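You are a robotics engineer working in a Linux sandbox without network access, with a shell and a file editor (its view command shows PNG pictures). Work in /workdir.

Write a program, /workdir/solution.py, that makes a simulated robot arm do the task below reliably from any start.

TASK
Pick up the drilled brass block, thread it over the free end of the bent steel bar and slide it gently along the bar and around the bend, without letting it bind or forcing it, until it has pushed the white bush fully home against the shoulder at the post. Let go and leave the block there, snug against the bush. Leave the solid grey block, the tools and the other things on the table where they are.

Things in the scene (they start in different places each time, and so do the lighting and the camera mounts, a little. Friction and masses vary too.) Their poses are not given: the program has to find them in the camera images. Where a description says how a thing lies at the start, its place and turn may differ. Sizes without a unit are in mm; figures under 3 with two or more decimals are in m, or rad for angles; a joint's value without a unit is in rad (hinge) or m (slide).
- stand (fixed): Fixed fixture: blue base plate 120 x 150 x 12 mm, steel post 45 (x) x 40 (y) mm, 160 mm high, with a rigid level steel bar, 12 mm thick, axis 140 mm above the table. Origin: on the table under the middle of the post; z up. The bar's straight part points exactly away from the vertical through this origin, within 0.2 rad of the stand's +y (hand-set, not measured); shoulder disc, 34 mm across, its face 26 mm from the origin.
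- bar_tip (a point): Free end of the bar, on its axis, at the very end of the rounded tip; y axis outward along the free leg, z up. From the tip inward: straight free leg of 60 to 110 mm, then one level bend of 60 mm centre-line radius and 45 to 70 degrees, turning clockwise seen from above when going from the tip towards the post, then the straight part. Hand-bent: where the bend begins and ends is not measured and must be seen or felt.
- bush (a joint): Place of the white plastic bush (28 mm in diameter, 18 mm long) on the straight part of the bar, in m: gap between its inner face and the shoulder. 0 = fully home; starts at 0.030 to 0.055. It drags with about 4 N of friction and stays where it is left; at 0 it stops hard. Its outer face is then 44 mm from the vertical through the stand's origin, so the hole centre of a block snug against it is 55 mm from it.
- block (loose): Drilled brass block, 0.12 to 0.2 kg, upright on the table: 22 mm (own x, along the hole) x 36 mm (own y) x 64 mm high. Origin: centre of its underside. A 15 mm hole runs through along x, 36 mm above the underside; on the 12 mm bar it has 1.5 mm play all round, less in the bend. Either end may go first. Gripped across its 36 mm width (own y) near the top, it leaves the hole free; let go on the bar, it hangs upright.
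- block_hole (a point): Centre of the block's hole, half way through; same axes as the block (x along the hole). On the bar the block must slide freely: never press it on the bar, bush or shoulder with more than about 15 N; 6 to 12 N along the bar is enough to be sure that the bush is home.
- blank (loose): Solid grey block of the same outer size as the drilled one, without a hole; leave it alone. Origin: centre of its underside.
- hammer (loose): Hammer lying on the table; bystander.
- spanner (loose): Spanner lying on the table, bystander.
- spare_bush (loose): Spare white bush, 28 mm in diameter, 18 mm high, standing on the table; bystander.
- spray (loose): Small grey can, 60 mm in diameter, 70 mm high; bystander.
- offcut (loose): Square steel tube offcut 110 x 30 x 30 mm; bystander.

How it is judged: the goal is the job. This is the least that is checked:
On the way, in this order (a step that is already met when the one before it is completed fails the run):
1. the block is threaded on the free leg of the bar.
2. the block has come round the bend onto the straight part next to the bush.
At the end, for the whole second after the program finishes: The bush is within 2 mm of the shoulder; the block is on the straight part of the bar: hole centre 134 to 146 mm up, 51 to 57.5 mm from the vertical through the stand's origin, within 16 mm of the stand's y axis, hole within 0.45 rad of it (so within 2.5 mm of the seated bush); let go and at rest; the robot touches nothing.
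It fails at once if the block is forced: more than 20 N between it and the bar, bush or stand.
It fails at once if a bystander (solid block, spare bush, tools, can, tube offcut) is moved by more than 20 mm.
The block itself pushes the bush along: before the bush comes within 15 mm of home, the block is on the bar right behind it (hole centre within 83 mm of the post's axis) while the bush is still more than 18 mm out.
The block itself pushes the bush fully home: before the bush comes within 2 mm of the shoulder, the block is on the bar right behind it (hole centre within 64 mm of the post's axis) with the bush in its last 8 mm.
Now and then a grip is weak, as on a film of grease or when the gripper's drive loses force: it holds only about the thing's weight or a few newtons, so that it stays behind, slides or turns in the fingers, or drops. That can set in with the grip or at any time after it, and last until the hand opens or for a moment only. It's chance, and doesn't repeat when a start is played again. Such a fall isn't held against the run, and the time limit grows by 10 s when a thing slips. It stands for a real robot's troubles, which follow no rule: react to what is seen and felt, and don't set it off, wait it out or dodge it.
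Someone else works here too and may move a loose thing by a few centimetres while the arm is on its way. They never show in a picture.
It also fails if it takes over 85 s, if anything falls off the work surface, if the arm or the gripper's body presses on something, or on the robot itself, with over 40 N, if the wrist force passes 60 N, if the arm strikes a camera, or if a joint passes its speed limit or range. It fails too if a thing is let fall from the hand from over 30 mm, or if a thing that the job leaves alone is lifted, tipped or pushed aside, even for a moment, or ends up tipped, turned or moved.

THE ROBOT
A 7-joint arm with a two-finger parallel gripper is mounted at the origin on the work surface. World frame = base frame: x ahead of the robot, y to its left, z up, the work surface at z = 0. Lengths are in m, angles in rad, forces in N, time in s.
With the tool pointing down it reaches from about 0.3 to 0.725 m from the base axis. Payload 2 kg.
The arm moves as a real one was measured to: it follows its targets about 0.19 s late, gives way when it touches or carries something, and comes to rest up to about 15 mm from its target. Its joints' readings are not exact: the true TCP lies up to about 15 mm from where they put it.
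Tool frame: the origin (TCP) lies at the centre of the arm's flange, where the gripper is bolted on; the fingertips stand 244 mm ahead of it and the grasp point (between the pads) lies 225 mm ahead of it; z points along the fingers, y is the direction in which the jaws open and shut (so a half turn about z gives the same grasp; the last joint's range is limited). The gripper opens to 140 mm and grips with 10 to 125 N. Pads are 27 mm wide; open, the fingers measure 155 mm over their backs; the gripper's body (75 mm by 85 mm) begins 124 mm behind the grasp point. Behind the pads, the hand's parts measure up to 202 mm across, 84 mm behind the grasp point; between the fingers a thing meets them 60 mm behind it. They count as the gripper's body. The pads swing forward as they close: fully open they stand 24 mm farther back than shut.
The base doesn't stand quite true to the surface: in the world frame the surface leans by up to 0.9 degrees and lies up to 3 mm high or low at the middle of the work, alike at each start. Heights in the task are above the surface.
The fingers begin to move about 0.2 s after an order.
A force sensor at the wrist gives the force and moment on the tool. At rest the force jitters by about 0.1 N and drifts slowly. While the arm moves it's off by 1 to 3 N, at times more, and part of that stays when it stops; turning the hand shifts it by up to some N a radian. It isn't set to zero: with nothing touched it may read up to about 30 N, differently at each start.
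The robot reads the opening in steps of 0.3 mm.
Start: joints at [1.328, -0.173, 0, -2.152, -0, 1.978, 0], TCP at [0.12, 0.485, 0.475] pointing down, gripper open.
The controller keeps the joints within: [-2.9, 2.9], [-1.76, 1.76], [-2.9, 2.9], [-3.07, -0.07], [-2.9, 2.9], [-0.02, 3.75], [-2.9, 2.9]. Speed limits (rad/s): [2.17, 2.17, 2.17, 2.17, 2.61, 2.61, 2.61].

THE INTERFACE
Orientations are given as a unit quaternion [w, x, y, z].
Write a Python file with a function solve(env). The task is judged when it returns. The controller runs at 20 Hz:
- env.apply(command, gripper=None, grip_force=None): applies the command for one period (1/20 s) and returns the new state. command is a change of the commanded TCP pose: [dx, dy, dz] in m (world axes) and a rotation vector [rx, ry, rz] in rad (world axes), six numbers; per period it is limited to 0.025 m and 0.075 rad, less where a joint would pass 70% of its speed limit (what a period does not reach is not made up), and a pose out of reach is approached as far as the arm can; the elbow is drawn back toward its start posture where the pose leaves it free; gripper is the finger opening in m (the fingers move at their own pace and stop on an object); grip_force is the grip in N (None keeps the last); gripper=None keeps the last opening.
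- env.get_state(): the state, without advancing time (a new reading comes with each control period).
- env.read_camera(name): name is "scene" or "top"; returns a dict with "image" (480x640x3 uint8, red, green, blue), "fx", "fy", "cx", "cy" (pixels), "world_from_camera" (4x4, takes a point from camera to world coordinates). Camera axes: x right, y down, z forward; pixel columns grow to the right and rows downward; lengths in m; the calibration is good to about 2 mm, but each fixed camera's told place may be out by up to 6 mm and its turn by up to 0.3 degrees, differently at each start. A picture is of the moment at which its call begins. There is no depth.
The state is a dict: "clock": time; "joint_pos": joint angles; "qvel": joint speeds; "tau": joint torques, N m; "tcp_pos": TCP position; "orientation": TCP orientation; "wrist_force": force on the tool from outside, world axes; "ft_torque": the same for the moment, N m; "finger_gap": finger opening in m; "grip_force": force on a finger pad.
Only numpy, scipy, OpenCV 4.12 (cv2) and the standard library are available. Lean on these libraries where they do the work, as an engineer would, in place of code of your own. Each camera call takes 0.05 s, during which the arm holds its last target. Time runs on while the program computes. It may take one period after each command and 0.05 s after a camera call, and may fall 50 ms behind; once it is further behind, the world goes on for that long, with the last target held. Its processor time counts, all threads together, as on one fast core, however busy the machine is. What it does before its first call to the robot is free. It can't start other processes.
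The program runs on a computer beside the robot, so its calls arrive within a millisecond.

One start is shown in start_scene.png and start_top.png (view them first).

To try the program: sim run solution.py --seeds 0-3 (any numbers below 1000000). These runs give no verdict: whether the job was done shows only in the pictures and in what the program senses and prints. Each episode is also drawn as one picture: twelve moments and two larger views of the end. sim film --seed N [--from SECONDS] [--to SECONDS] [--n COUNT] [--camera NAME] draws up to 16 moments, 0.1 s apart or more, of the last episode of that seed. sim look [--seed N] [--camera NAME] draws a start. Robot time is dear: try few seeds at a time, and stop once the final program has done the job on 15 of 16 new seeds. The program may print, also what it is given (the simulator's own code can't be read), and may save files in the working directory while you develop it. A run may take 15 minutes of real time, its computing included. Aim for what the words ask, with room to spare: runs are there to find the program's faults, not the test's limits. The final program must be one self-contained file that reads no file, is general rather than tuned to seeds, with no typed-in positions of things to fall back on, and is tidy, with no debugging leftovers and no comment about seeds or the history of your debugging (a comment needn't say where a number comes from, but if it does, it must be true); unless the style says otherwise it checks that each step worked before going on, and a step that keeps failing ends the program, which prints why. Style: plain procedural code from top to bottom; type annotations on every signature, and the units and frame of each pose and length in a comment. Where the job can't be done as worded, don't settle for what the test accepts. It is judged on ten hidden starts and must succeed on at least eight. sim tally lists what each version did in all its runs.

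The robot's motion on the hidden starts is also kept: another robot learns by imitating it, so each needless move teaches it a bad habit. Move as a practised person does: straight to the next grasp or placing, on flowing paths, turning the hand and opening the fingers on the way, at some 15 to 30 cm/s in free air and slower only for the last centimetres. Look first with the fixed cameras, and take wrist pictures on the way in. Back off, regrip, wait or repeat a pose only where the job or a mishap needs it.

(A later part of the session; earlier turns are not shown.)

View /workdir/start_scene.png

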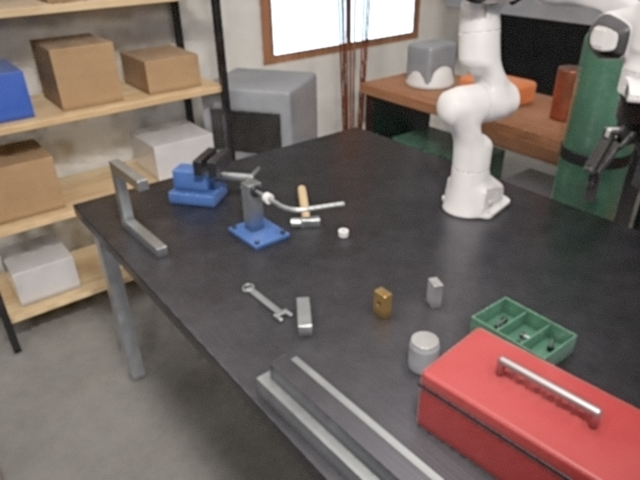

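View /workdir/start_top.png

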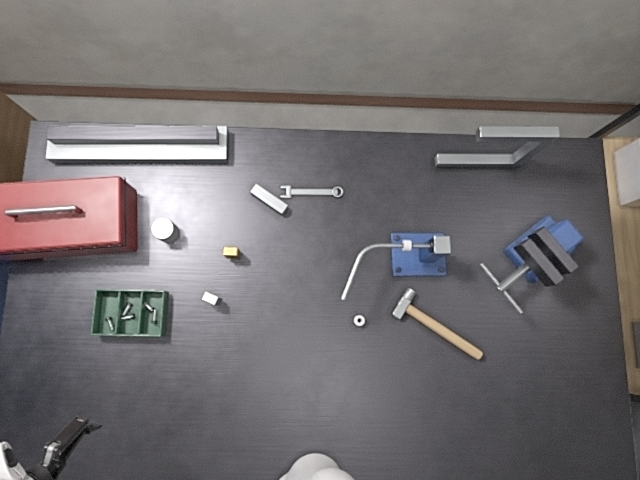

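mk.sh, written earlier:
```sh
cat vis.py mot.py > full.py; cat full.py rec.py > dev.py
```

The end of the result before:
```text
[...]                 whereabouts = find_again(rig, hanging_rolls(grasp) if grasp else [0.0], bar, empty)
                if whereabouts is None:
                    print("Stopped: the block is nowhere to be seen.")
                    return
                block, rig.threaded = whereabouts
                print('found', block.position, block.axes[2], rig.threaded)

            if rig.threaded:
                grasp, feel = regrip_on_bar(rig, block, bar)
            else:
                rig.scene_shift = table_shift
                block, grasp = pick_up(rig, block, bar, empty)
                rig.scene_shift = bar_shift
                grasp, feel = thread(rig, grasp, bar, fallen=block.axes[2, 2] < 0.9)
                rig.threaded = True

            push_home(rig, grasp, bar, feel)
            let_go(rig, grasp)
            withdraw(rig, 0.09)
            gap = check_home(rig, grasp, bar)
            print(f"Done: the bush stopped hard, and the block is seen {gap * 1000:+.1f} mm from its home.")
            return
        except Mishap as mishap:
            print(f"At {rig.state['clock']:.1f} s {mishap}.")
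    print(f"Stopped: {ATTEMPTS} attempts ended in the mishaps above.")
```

```bash
cd /workdir && cat mk.sh && cat vis.py
```

```bash
cd /workdir && cat mot.py | head -330
```

```bash
cd /workdir && cat mot.py | tail -n +331; cat rec.py
```

```text
cat vis.py mot.py > full.py; cat full.py rec.py > dev.py
import itertools
from dataclasses import dataclass, field
from typing import Any, Callable, NamedTuple, Optional

import cv2
import numpy as np
from scipy.interpolate import BSpline
from scipy.ndimage import gaussian_filter1d, maximum_filter1d
from scipy.spatial.transform import Rotation

Array = np.ndarray
UP = np.array([0.0, 0.0, 1.0])

# Sizes from the task description, m.
PLATE = np.array([0.120, 0.150, 0.012])
PLATE_AHEAD = 0.020  # the plate's middle lies this far from the post's axis, towards the bar (seen in pictures)
POST = np.array([0.045, 0.040, 0.160])
BAR_Z, BAR_RADIUS, BEND_RADIUS = 0.140, 0.006, 0.060
BAR_LIT = 0.004    # half the width of the bar's bright stripe in a picture
BAR_SHINE = 0.0025  # the stripe lies this far above the axis, as the underside mirrors the dark table
BLOCK = np.array([0.022, 0.036, 0.064])
HOLE_ABOVE_CENTRE = 0.004
SEATED = 0.055  # from the post's axis to the hole centre of a block snug against the seated bush

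BRASS_SEEN = 0.42  # least mean outline strength at which the block counts as seen

# The arm: a (m), d (m) and twist (quarter turns) of each link.
LINKS = [(0, 0.333, 0), (0, 0, -1), (0, 0.316, 1), (0.0825, 0, 1), (-0.0825, 0.384, -1), (0, 0, 1), (0.088, 0, 1),
         (0, 0.107, 0)]
FLANGE_TO_GRASP = 0.225  # m along the tool's z; tool poses here are of the grasp point
PERIOD = 0.05            # s
LAG = 0.24               # s from sending a target until the arm is there
USUAL_OFFSET = np.array([-0.007, 0.002, -0.002])  # m, world: where the fingers are mostly seen, less their reading
POSTURE = np.array([1.328, -0.173, 0, -2.152, 0, 1.978, 0])          # rad, which the controller draws the elbow to
JOINT_PACE = np.array([0.9, 0.8, 0.9, 0.8, 1.4, 1.1, 1.4])           # rad/s at which the arm still tracks well
JOINT_LOW = np.array([-2.9, -1.76, -2.9, -3.07, -2.9, -0.02, -2.9])  # rad
JOINT_HIGH = np.array([2.9, 1.76, 2.9, -0.07, 2.9, 3.75, 2.9])

GRIP = 40.0        # N
WEAK_GRIP = 30.0   # N; a grip below this has gone weak
YIELD = 0.005      # m/s for each N of contact force
JAW_ROOM = 0.026   # m of opening beyond the block's width
SQUEEZE = 0.007    # m less than the block's width, so that empty fingers don't snap shut on the bar or the bush
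HOVER = 0.122      # m, height of the grasp point for the last look at the block
STANDOFF = 0.028   # m from the bar's tip to the hole centre when lining up
SEAT_FORCE = 9.0   # N along the bar that shows the bush is home
ATTEMPTS = 7


class Mishap(Exception):
    """A step did not work; the job goes on from a fresh look."""


class View(NamedTuple):
    """A picture with its calibration."""
    image: Array   # rows x columns x (brightness, yellowness), grey levels
    matrix: Array  # 3x3, world direction (from the camera) to homogeneous pixel
    eye: Array     # camera position, m, world


class Pose(NamedTuple):
    position: Array  # m
    axes: Array      # 3x3, the frame's axes as columns


class Box(NamedTuple):
    centre: Array  # m, world
    axes: Array    # 3x3, the box's axes as columns, world
    size: Array    # m


class Sighting(NamedTuple):
    """The block as seen in a pair of pictures."""
    strength: float  # mean edge strength along its outline
    block: Pose      # its centre and axes, world
    slack: Array     # how far beside that the scene camera sees it, m, world


class Bar(NamedTuple):
    """Centre line of the bar in the level plane z = BAR_Z, world frame."""
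    x: float         # post axis, m
    y: float
    heading: float   # direction of the straight part away from the post, rad about z
    straight: float  # from the post axis to the bend, m
    bend: float      # rad, counterclockwise going outward
    leg: float       # free leg, m


def make_view(shot: dict) -> View:
    red, green, blue = cv2.split(shot["image"])
    image = cv2.merge([cv2.cvtColor(shot["image"], cv2.COLOR_RGB2GRAY).astype(np.float32),
                       cv2.subtract(cv2.min(red, green), blue, dtype=cv2.CV_32F)])
    lens = np.array([[shot["fx"], 0, shot["cx"]], [0, shot["fy"], shot["cy"]], [0, 0, 1]])
    pose = np.asarray(shot["world_from_camera"])
    return View(image, lens @ pose[:3, :3].T, pose[:3, 3])


def shifted(view: View, shift: Array) -> View:
    """The same picture with the camera moved by shift (m, world)."""
    return view._replace(eye=view.eye + shift)


def project(view: View, points: Array) -> Array:
    """World points (m) to pixels."""
    h = (points - view.eye) @ view.matrix.T
    return h[..., :2] / h[..., 2:]


def unproject(view: View, pixels: Array, z: float) -> Array:
    """Pixels to the world points (m) at height z."""
    rays = np.c_[pixels, np.ones(len(pixels))] @ np.linalg.inv(view.matrix).T
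    return view.eye + rays * ((z - view.eye[2]) / rays[:, 2:])


def sample(image: Array, pixels: Array) -> Array:
    """Image values at fractional pixels, an array of shape (..., n, 2)."""
    grid = pixels.reshape(-1, pixels.shape[-2], 2).astype(np.float32)
    values = cv2.remap(image, grid, None, cv2.INTER_LINEAR, borderMode=cv2.BORDER_REPLICATE)
    return values.reshape(pixels.shape[:-1] + image.shape[2:])


def unit(v: Array) -> Array:
    return v / (np.linalg.norm(v, axis=-1, keepdims=True) + 1e-12)


def turn(vector: Array) -> Array:
    """Rotation matrix of a rotation vector (rad)."""
    return cv2.Rodrigues(np.array(vector, float))[0]


def turn_vector(matrix: Array) -> Array:
    """Rotation vector (rad) of a rotation matrix."""
    return cv2.Rodrigues(np.ascontiguousarray(matrix))[0][:, 0]


def box_edges(eye: Array, centre: Array, axes: Array, size: Array, spacing: float) -> tuple[Array, Array, Array]:
    """Points along the edges of a box that the eye sees (m, world), a direction out of the box across
    the edge at each, and whether the edge is part of the outline."""
    local_eye = (eye - centre) @ axes
    points, outward, outline = [], [], []
    for i, j, k in ((0, 1, 2), (1, 2, 0), (2, 0, 1)):
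        count = max(2, round(size[i] / spacing))
        for sj, sk in itertools.product((-1, 1), repeat=2):
            seen_j, seen_k = sj * local_eye[j] > size[j] / 2, sk * local_eye[k] > size[k] / 2
            if seen_j or seen_k:
                p = np.empty((count, 3))
                p[:, i], p[:, j], p[:, k] = np.linspace(-0.5, 0.5, count + 2)[1:-1], sj / 2, sk / 2
                across = np.cross(np.eye(3)[i], p[0] * size - local_eye)
                across = unit(across) * np.sign(across[j] * sj + across[k] * sk)
                points.append(p * size)
                outward.append(np.tile(across, (count, 1)))
                outline.append(np.full(count, seen_j != seen_k))
    return centre + np.vstack(points) @ axes.T, np.vstack(outward) @ axes.T, np.concatenate(outline)


def behind_box(eye: Array, points: Array, centre: Array, axes: Array, size: Array) -> Array:
    """Which of the world points a box hides from the eye."""
    start, ray = (points - centre) @ axes, (eye - points) @ axes + 1e-12
    a, b = (-size / 2 - start) / ray, (size / 2 - start) / ray
    return np.maximum(np.minimum(a, b).max(-1), 0) < np.maximum(a, b).min(-1)


def slopes(view: View, pixels: Array, normals: Array) -> Array:
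    """Change of brightness and of colour per pixel along the image directions normals."""
    return (sample(view.image, pixels + 0.6 * normals) - sample(view.image, pixels - 0.6 * normals)) / 1.2


def image_normals(view: View, points: Array, outward: Array) -> Array:
    return unit(project(view, points + 0.001 * outward) - project(view, points))


def any_edge(view: View, pixels: Array, normals: Array) -> Array:
    slope = slopes(view, pixels, normals)
    return np.sqrt(np.hypot(slope[..., 0], 0.7 * slope[..., 1]) + 1)


def bright_edge(view: View, pixels: Array, normals: Array) -> Array:
    """Edge strength of a thing that is more likely brighter than what is behind it."""
    slope = slopes(view, pixels, normals)[..., 0]
    return np.sqrt(np.maximum(-slope, 0.4 * slope) + 1)


def brass_edge(view: View, pixels: Array, normals: Array) -> Array:
    """Edge strength of a thing that is yellower than what is behind it, or at least of another brightness."""
    slope = slopes(view, pixels, normals)
    contrast = np.minimum(np.abs(slope[..., 0]), 40)
    return np.sqrt(np.maximum(-slope[..., 1], 0) * (1 + 0.1 * contrast) + 0.3 * contrast + 1)


def brass_outline(view: View, pixels: Array, normals: Array) -> Array:
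    """About 1 where there is brass inside an edge and none outside, whatever the light."""
    inner, outer = sample(view.image, pixels - 1.7 * normals), sample(view.image, pixels + 1.7 * normals)
    brass_in, brass_out = (np.clip(side[..., 1] / (side[..., 0] + 30) / 0.2, 0, 1.2) for side in (inner, outer))
    contrast = np.abs(inner[..., 0] - outer[..., 0]) / (inner[..., 0] + outer[..., 0] + 30)
    return brass_in - brass_out + 0.3 * np.minimum(contrast / 0.15, 1)


def face_outline(view: View, pixels: Array, normals: Array) -> Array:
    """About 1 at the edge of the block's upper face, which is brighter than its sides."""
    return np.tanh((brass_edge(view, pixels, normals) - 1) / 4)


def edge_scores(view: View, points: Array, outward: Array, shifts: Array, strength: Callable) -> Array:
    """Summed edge strength under the model points for each of the trial shifts (m, world)."""
    normals = image_normals(view, points, outward)
    middle = points.mean(0)
    moves = project(view, middle + shifts) - project(view, middle)
    low, high = np.floor(moves.reshape(-1, 2).min(0)), np.ceil(moves.reshape(-1, 2).max(0))
    grid = np.stack(np.meshgrid(np.arange(low[0], high[0] + 1), np.arange(low[1], high[1] + 1)), -1)
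    table = strength(view, project(view, points) + grid[:, :, None], normals).sum(-1)
    return sample(table.astype(np.float32), moves - low)


def level_shifts(view: View, point: Array, reach: float, step: float = 1.0) -> Array:
    """Level shifts (m, world) that move a point over a square grid of pixels, reach pixels each way."""
    line = np.arange(-reach, reach + step / 2, step)
    grid = np.stack(np.meshgrid(line, line), -1).reshape(-1, 2)
    return unproject(view, project(view, point) + grid, point[2]) - point


def edge_offsets(view: View, points: Array, outward: Array, reach: float, strength: Callable,
                 half_width: float = 0.0) -> tuple[Array, Array, Array]:
    """Image normals, the pixels of the edge found within reach (pixels) along each, and their weights.
    With half_width (m) the points lie on the centre line of a rod, and both its sides are sought."""
    pixels, normals = project(view, points), image_normals(view, points, outward)
    steps = np.arange(-reach, reach + 0.01, 0.125)
    trial = pixels[:, None] + steps[:, None] * normals[:, None]
    if half_width:
        side = (project(view, points + half_width * outward) - pixels)[:, None]
        score = (strength(view, trial + side, normals[:, None]) + strength(view, trial - side, -normals[:, None])) / 2
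    else:
        score = strength(view, trial, normals[:, None])
    score = cv2.GaussianBlur(score, (13, 1), 3.0, borderType=cv2.BORDER_REPLICATE)
    best = np.argmax(score * (1 - 0.2 * (steps / reach) ** 2), axis=1)
    rows = np.arange(len(points))
    near = np.clip(best[:, None] + np.arange(-6, 7), 0, len(steps) - 1)
    best = near[rows, np.argmax(score[rows[:, None], near], axis=1)]
    weights = np.clip((score[rows, best] - 1.5) / 1.5, 0, 1) * (best > 0) * (best < len(steps) - 1)
    return normals, trial[rows, best], weights


def solve_edges(pixels_of: Callable, start: Array, prior: Array, spread: Array,
                normals: Array, found: Array, weights: Array) -> Array:
    """Parameters that bring the model's pixels onto the edges found, near prior (standard deviations: spread)."""
    base = pixels_of(start)
    jacobian = np.stack([((pixels_of(start + 1e-3 * d) - base) * normals).sum(1) / 1e-3 for d in np.diag(spread)], 1)
    miss = ((found - base) * normals).sum(1)
    change = np.zeros(len(start))
    for scale in (2.0, 1.0, 0.6, 0.5, 0.5):
        w = weights / (1 + ((miss - jacobian @ change) / scale) ** 2)
        change = np.linalg.solve(jacobian.T @ (w[:, None] * jacobian) + np.eye(len(start)),
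                                 jacobian.T @ (w * miss) + (prior - start) / spread)
    return start + change * spread


def bar_length(bar: Bar) -> float:
    return bar.straight + BEND_RADIUS * bar.bend + bar.leg


def bar_line(bar: Bar, s: Any) -> tuple[Array, Array]:
    """Point (m, world) and outward heading (rad) of the centre line s metres along it from the post axis."""
    s = np.asarray(s, float)
    heading = bar.heading + np.clip((s - bar.straight) / BEND_RADIUS, 0, bar.bend)
    inner, outer = np.minimum(s, bar.straight), np.maximum(s - bar.straight - BEND_RADIUS * bar.bend, 0)
    c0, s0, c1, s1 = np.cos(bar.heading), np.sin(bar.heading), np.cos(heading), np.sin(heading)
    x = bar.x + inner * c0 + BEND_RADIUS * (s1 - s0) + outer * c1
    y = bar.y + inner * s0 - BEND_RADIUS * (c1 - c0) + outer * s1
    return np.stack([x, y, np.full_like(x, BAR_Z)], -1), heading


def level(heading: Any) -> Array:
    """Level unit vector of a heading (rad)."""
    return np.stack([np.cos(heading), np.sin(heading), np.zeros_like(heading)], -1)


def rod_points(view: View, bar: Bar, s: Array) -> tuple[Array, Array]:
    """Centre-line points (m, world) and the directions from them to the bar's outline in this view."""
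    points, heading = bar_line(bar, s)
    return points + BAR_SHINE * UP, unit(np.cross(level(heading), points - view.eye))


def ridge(view: View, points: Array, across: Array) -> Array:
    """How much the picture looks like a rod at each centre-line point: about 0 to 1."""
    mid, left, right = (sample(view.image, project(view, points + d * across))[..., 0] for d in (0, 0.008, -0.008))
    brighter, darker = mid - np.maximum(left, right), np.minimum(left, right) - mid
    contrast = np.maximum(np.maximum(brighter, 0.4 * darker), 0)
    return contrast / (contrast + 30)


def plate_candidates(view: View) -> list[tuple[Array, float]]:
    """Middle (m, world, on the table) and heading of the long side (rad) of the blue patches most like the plate."""
    blue = cv2.GaussianBlur(-view.image[..., 1] / (view.image[..., 0] + 30), (0, 0), 1.0)
    blue = cv2.morphologyEx(blue, cv2.MORPH_CLOSE, np.ones((9, 9), np.uint8))
    found = []
    for threshold in (0.08, 0.15, 0.25, 0.4):
        for contour in cv2.findContours(np.uint8(blue > threshold), cv2.RETR_LIST, cv2.CHAIN_APPROX_SIMPLE)[0]:
            if len(contour) > 8:
                outline = unproject(view, contour[:, 0], PLATE[2])[:, :2]
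                centre, size, angle = cv2.minAreaRect(np.float32(outline * 1000))
                misfit = np.abs(np.sort(size) / 1000 - PLATE[:2] - 0.005).max()
                if misfit < 0.035:
                    found.append((misfit, np.r_[np.array(centre) / 1000, 0.0],
< truncated lines 304-353 >
...wo sides, and find where the bar ends."""
    prior, spread = np.array(bar[:5]), np.array([0.0007, 0.0007, 0.05, 0.02, 0.2])
    for reach in (2.0, 1.5, 1.0):
        s = np.r_[np.arange(0.032, 0.052, 0.003), np.arange(0.105, bar_length(bar) - 0.006, 0.002)]
        edges = edge_offsets(top, *rod_points(top, bar, s), reach, bright_edge, BAR_LIT)
        p = solve_edges(lambda q: project(top, rod_points(top, Bar(*q, bar.leg), s)[0]),
                           np.array(bar[:5]), prior, spread, *edges)
        bar = Bar(*p, bar.leg)
        legs = np.arange(0.02, 0.135, 0.0005)
        strength = ridge(top, *rod_points(top, bar, bar_length(bar) - bar.leg + legs))
        surplus = np.cumsum(strength - 0.7 * np.median(strength[legs < 0.055]))
        bar = bar._replace(leg=legs[np.argmax(np.where(legs > 0.05, surplus, -np.inf))])
    return bar


def align_to_bar(view: View, bar: Bar, shift: Array) -> Array:
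    """Level shift (m, world) of a camera that makes it see the bar where bar says, from a first guess."""
    s = np.arange(0.11, bar_length(bar) - 0.004, 0.002)
    points, across = rod_points(view, bar, s)
    trials = shift + level_shifts(view, points.mean(0), 3, 0.5)
    scores = ridge(view, points - trials[:, None], across).mean(1) - ((trials - shift) ** 2).sum(1) / 0.04 ** 2
    p = trials[scores.argmax(), :2]
    for reach in (1.5, 1.0):
        edges = edge_offsets(view, points - np.r_[p, 0], across, reach, bright_edge, BAR_LIT)
        p = solve_edges(lambda q: project(view, points - np.r_[q, 0]), p, shift[:2], np.full(2, 0.002), *edges)
    return np.r_[p, 0]


def find_bar(top: View, scene: View) -> Optional[tuple[Bar, Array]]:
    """The bar as the top camera sees it, and the shift (m, world) that makes the scene camera agree."""
    stands = []
    for middle, side in plate_candidates(top) + plate_candidates(scene):
        for direction in (side, side + np.pi):
            top_score, origin, heading = locate_stand(top, middle - PLATE_AHEAD * level(direction), direction)
            scene_score, seen, _ = locate_stand(scene, origin, heading)
            stands.append((top_score + scene_score, origin, heading, origin - seen))
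    for _, origin, heading, shift in sorted(stands, key=lambda stand: -stand[0]):
        score, bar = trace_bar(top, origin, heading)
        if score > 0.25:
            bar = refine_bar(top, bar)
            return bar, align_to_bar(scene, bar, shift)
    return None


def joint_frames(q: Array) -> Array:
    """4x4 world frames of the seven joints and the flange (modified Denavit-Hartenberg rows of a Panda arm)."""
    frames, frame = [], np.eye(4)
    for (a, d, twist), angle in zip(LINKS, np.r_[q, 0.0]):
        c, s, ct, st = np.cos(angle), np.sin(angle), 1 - abs(twist), twist
        frame = frame @ np.array([[c, -s, 0, a], [s * ct, c * ct, -st, -d * st],
                                  [s * st, c * st, ct, d * ct], [0, 0, 0, 1]])
        frames.append(frame)
    return np.array(frames)


def beam(start: Array, end: Array, across: Array, width: float, thickness: float) -> Box:
    """A box from start to end (m, world), width (m) along the direction across."""
    along = unit(end - start)
    second = unit(np.cross(along, across))
    return Box((start + end) / 2, np.stack([np.cross(second, along), second, along], 1),
               np.array([width, thickness, np.linalg.norm(end - start)]))


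def finger_boxes(tool: Pose, gap: float) -> list[Box]:
    """The two fingers at an opening gap (m), the pads first. The links' sizes are read from pictures."""
    sin = gap / 0.2 - 0.049
    cos = np.sqrt(1 - sin ** 2)
    out, ahead, pad = 0.1 * sin, 0.1 * cos - 0.1, gap / 2 + 0.00375
    links = [((pad, ahead + 0.019), (pad, ahead - 0.046), 0.027, 0.0075),  # (y, z) of both ends, m, tool frame
             ((pad + 0.006, ahead - 0.014), (pad + 0.006, ahead - 0.046), 0.015, 0.006),
             ((0.0127 + out, ahead - 0.051), (0.0127, -0.151), 0.037, 0.008),
             ((0.0315 + out, ahead - 0.058), (0.0315 + 0.02 * cos + 0.03 * sin, -0.158 + 0.03 * cos - 0.02 * sin),
              0.027, 0.010)]
    return [beam(tool.position + tool.axes @ [0, side * y0, z0], tool.position + tool.axes @ [0, side * y1, z1],
                 tool.axes[:, 0], width, thickness) for (y0, z0), (y1, z1), width, thickness in links
            for side in (-1, 1)]


def arm_boxes(q: Array, offset: Array) -> list[Box]:
    """Rough boxes round the gripper's body, the wrist with its side lug, and the forearm, at joint angles q (rad),
    shifted by offset (m, world)."""
    frames = joint_frames(q)
    elbow, wrist, hand, flange = frames[[3, 4, 6, 7], :3, 3] + offset
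    x, y, z = frames[7, :3, :3].T
    return [beam(flange, flange + 0.09 * z, x, 0.065, 0.085), beam(hand - 0.05 * z, flange, x, 0.075, 0.075),
            beam(flange - 0.028 * z, flange - 0.028 * z + 0.06 * (x + y), z, 0.025, 0.055),
            beam(wrist + 0.5 * (wrist - hand), hand, z, 0.08, 0.09), beam(elbow, wrist, frames[4, :3, 1], 0.1, 0.1)]


def hidden(eye: Array, points: Array, boxes: list[Box]) -> Array:
    return np.any([behind_box(eye, points, *box) for box in boxes], axis=0)


def grid_shifts(reach: Array, step: float) -> Array:
    """A grid of shifts (m, world) out to reach along each axis."""
    lines = [np.arange(-(r // step), r // step + 1) * step for r in reach]
    return np.stack(np.meshgrid(*lines), -1).reshape(-1, 3)


def finger_edge(view: View, pixels: Array, normals: Array) -> Array:
    """Strength of an edge that is in the picture and was not there at the start."""
    return np.tanh(np.abs(slopes(view, pixels, normals)).min(-1) / 7)


def locate_fingers(views: list[View], empty: list[View], tool: Pose, state: dict, spread: float) -> Array:
    """Shift (m, world) from where the fingers are expected, within about spread, to where the cameras see them.
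    empty are pictures of the same place without the hand."""
    fingers, arm = finger_boxes(tool, state["finger_gap"]), arm_boxes(state["joint_pos"], tool.position - read_pose(state).position)
    shifts = grid_shifts(np.full(3, 0.0241), 0.002)
    total = -0.012 * (shifts ** 2).sum(1) / spread ** 2
    for view, before in zip(views, empty):
        points, outward = [], []
        for box in fingers:
            p, o, outline = box_edges(view.eye, *box, 0.005)
            keep = outline & ((p - tool.position) @ tool.axes[:, 2] > -0.11)
            points.append(p[keep])
            outward.append(o[keep])
        points, outward = np.vstack(points), np.vstack(outward)
        free = ~hidden(view.eye, points + 0.001 * outward, fingers)
        seen = free & ~hidden(view.eye, points, arm)
        if seen.sum() > 10:
            change = view._replace(image=cv2.merge([view.image[..., 0], view.image[..., 0] - before.image[..., 0]]))
            total += edge_scores(change, points[seen], outward[seen], shifts, finger_edge) / free.sum()
    weights = np.exp((total - total.max()) / 0.015)
    return weights @ shifts / weights.sum()


def block_edges(view: View, block: Pose, cover: list[Box]) -> tuple[Array, Array]:
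    """The block's edge points (m, world) worth fitting in this view, and their outward directions:
    the upper face from above, the outline from the side, less what cover hides."""
    sight = unit(view.eye - block.position) @ block.axes
    facing = np.abs(sight).argmax()
    centre, size = block.position, BLOCK.copy()
    if sight @ block.axes[2] > 0.85:
        centre = centre + block.axes[:, facing] * np.sign(sight[facing]) * size[facing] / 2
        size[facing] = 1e-5
    points, outward, outline = box_edges(view.eye, centre, block.axes, size, 0.004)
    keep = outline & ~hidden(view.eye, points - 0.004 * outward, cover)
    return points[keep], outward[keep]


def search_block(views: list[View], guesses: list[Pose], reach: Array, slack: float, cover: list[Box]) -> Sighting:
    """The guess, shifted by up to reach (m, world), that best matches the brass edges.
    The scene camera may disagree sideways by about slack (m)."""
    shifts = grid_shifts(reach, 0.002)
    sideways = unit(np.cross(UP, guesses[0].position - views[1].eye))
    errors = np.linspace(-2, 2, 5)[:, None] * slack * sideways
    trials = [shifts[None], shifts + errors[:, None]]
    best = Sighting(0.0, guesses[0], np.zeros(3))
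    for guess in guesses:
        total, count = np.zeros((len(errors), len(shifts))), 6
        for view, trial, strength in zip(views, trials, (face_outline, brass_outline)):
            points, outward = block_edges(view, guess, cover)
            if len(points) > 3:
                total += edge_scores(view, points, outward, trial, strength)
                count += len(points)
        total *= np.array([[0.94], [0.985], [1], [0.985], [0.94]]) / count
        if total.max() > best.strength:
            i, j = np.unravel_index(total.argmax(), total.shape)
            best = Sighting(total.max(), Pose(guess.position + shifts[j], guess.axes), errors[i])
    return best


def fit_block(views: list[View], rough: Sighting, spread: Array, slack: float, cover: list[Box]) -> Sighting:
    """Refine a sighting. spread says how sure its position is along the world's axes (m) and its turn about the
    block's own (rad); slack (m) is how far the scene camera may disagree sideways."""
    sideways = unit(np.cross(UP, rough.block.position - views[1].eye))

    def posed(p: Array) -> Pose:
        return Pose(rough.block.position + p[:3], rough.block.axes @ turn(p[3:6]))

    def pixels_of(p: Array) -> Array:
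        pose = posed(p)
        return np.vstack([project(view, pose.position + points @ pose.axes.T + i * p[6] * sideways)
                          for i, (view, points) in enumerate(zip(views, local))])

    p = np.r_[np.zeros(6), rough.slack @ sideways]
    for reach in (2.0, 1.25, 1.0):
        pose, local, found = posed(p), [], []
        for i, view in enumerate(views):
            points, outward = block_edges(view, pose, cover)
            local.append((points - pose.position) @ pose.axes)
            if len(points):
                found.append(edge_offsets(view, points + i * p[6] * sideways, outward, reach, brass_edge))
        if found:
            p = solve_edges(pixels_of, p, np.zeros(7), np.r_[spread, slack], *map(np.concatenate, zip(*found)))
    return Sighting(rough.strength, posed(p), p[6] * sideways)


def brass_pixels(view: View) -> list[Array]:
    """Middle pixel of each brass-coloured patch within the arm's reach, yellowest first. Wood is paler."""
    yellow = view.image[..., 1] / (view.image[..., 0] + 30)
    _, labels, stats, middles = cv2.connectedComponentsWithStats(np.uint8(yellow > 0.14))
    found = []
    for i in np.nonzero((stats[:, 4] > 20) & (stats[:, 2:4].max(1) < 45))[0]:
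        x, y, w, h = stats[i, :4]
        place = unproject(view, middles[i:i + 1], 0.03)[0]
        colour = np.percentile(yellow[y:y + h, x:x + w][labels[y:y + h, x:x + w] == i], 85)
        if colour > 0.19 and place[0] > 0.15 and np.hypot(*place[:2]) < 0.85:
            found.append((colour, middles[i]))
    return [middle for _, middle in sorted(found, key=lambda f: -f[0])]


def fit_on_table(views: list[View], rough: Sighting, slack: float, cover: list[Box]) -> Sighting:
    """Refine a sighting of the block resting on the table."""
    spread = np.r_[0.01, 0.01, 0.003, 0.003 + 0.3 * np.abs(rough.block.axes[2])]
    return fit_block(views, rough, spread, slack, cover)


def find_on_table(views: list[View], cover: list[Box], may_lie: bool, slack: float) -> Optional[Sighting]:
    """The block, if it is seen standing on the table or, if it may lie, resting on any of its faces."""
    tilts = [np.eye(3), turn([np.pi / 2, 0, 0]), turn([0, np.pi / 2, 0])][:3 if may_lie else 1]
    ways = [turn(yaw * UP) @ tilt for tilt in tilts for yaw in np.arange(0, np.pi, np.pi / 10)]
    sightings = []
    for view in views:
        for pixel in brass_pixels(view)[:2]:
            guesses = [Pose(unproject(view, pixel[None], np.abs(axes[2]) @ BLOCK / 2 + 0.002)[0], axes)
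                       for axes in ways]
            sightings.append(search_block(views, guesses, np.array([0.0161, 0.0161, 0.0041]), slack, cover))
    rough = max(sightings, key=lambda seen: seen.strength, default=None)
    if rough is None or rough.strength < BRASS_SEEN:
        return None
    seen = fit_on_table(views, rough, slack, cover)
    return seen._replace(block=right_way_up(views, seen.block, cover)) if may_lie else seen


def right_way_up(views: list[View], block: Pose, cover: list[Box]) -> Pose:
    """The block's pose, or the same turned end for end: whichever puts the hole where its rim is seen."""
    ring = np.roll(level(np.linspace(0, 2 * np.pi, 16, endpoint=False)), 1, axis=1)

    def rim(pose: Pose) -> float:
        strength = 1.0 * pose.axes[2, 2]  # a standing block has hardly turned over
        for view in views:
            facing = unit(view.eye - pose.position) @ pose.axes[:, 0]
            middle = pose.position + pose.axes @ [np.sign(facing) * BLOCK[0] / 2, 0, HOLE_ABOVE_CENTRE]
            if abs(facing) > 0.3 and not hidden(view.eye, middle[None], cover)[0]:
                points, outward = middle + 0.0065 * ring @ pose.axes.T, ring @ pose.axes.T
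                strength += any_edge(view, project(view, points), image_normals(view, points, outward)).mean()
        return strength

    return max((block, Pose(block.position, block.axes @ turn([np.pi, 0, 0]))), key=rim)


def hole_on_bar(bar: Bar, s: float) -> Pose:
    """The hole frame (m, world) of a block that is s metres along the bar from the post's axis."""
    position, heading = bar_line(bar, s)
    return Pose(position, turn((heading + np.pi) * UP))


def place_on_bar(bar: Bar, point: Array) -> float:
    """How far (m) from the post's axis a world point is along the bar, or along its line beyond the tip."""
    s = np.arange(0, bar_length(bar) + 0.06, 0.0002)
    return float(s[np.linalg.norm(bar_line(bar, s)[0] - point, axis=1).argmin()])


def hole_centre(block: Pose) -> Array:
    return block.position + HOLE_ABOVE_CENTRE * block.axes[:, 2]


def find_on_bar(views: list[View], bar: Bar, span: tuple[float, float], rolls: list[float],
                cover: list[Box]) -> Optional[Sighting]:
    """The block, if it is seen hanging on the bar within span (m from the post's axis), turned about the bar by
    about one of rolls (rad)."""
    guesses = []
    for s, roll in itertools.product(np.arange(*np.clip(span, SEATED, bar_length(bar) + 0.001), 0.006), rolls):
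        hole = hole_on_bar(bar, s)
        axes = hole.axes @ turn([roll, 0, 0])
        guesses.append(Pose(hole.position - 0.0015 * UP - HOLE_ABOVE_CENTRE * axes[:, 2], axes))
    rough = search_block(views, guesses, np.array([0.0041, 0.0041, 0.0021]), 0.0015, cover)
    if rough.strength < BRASS_SEEN:
        return None
    return fit_block(views, rough, np.array([0.005, 0.005, 0.002, 0.15, 0.02, 0.07]), 0.0015, cover)
```

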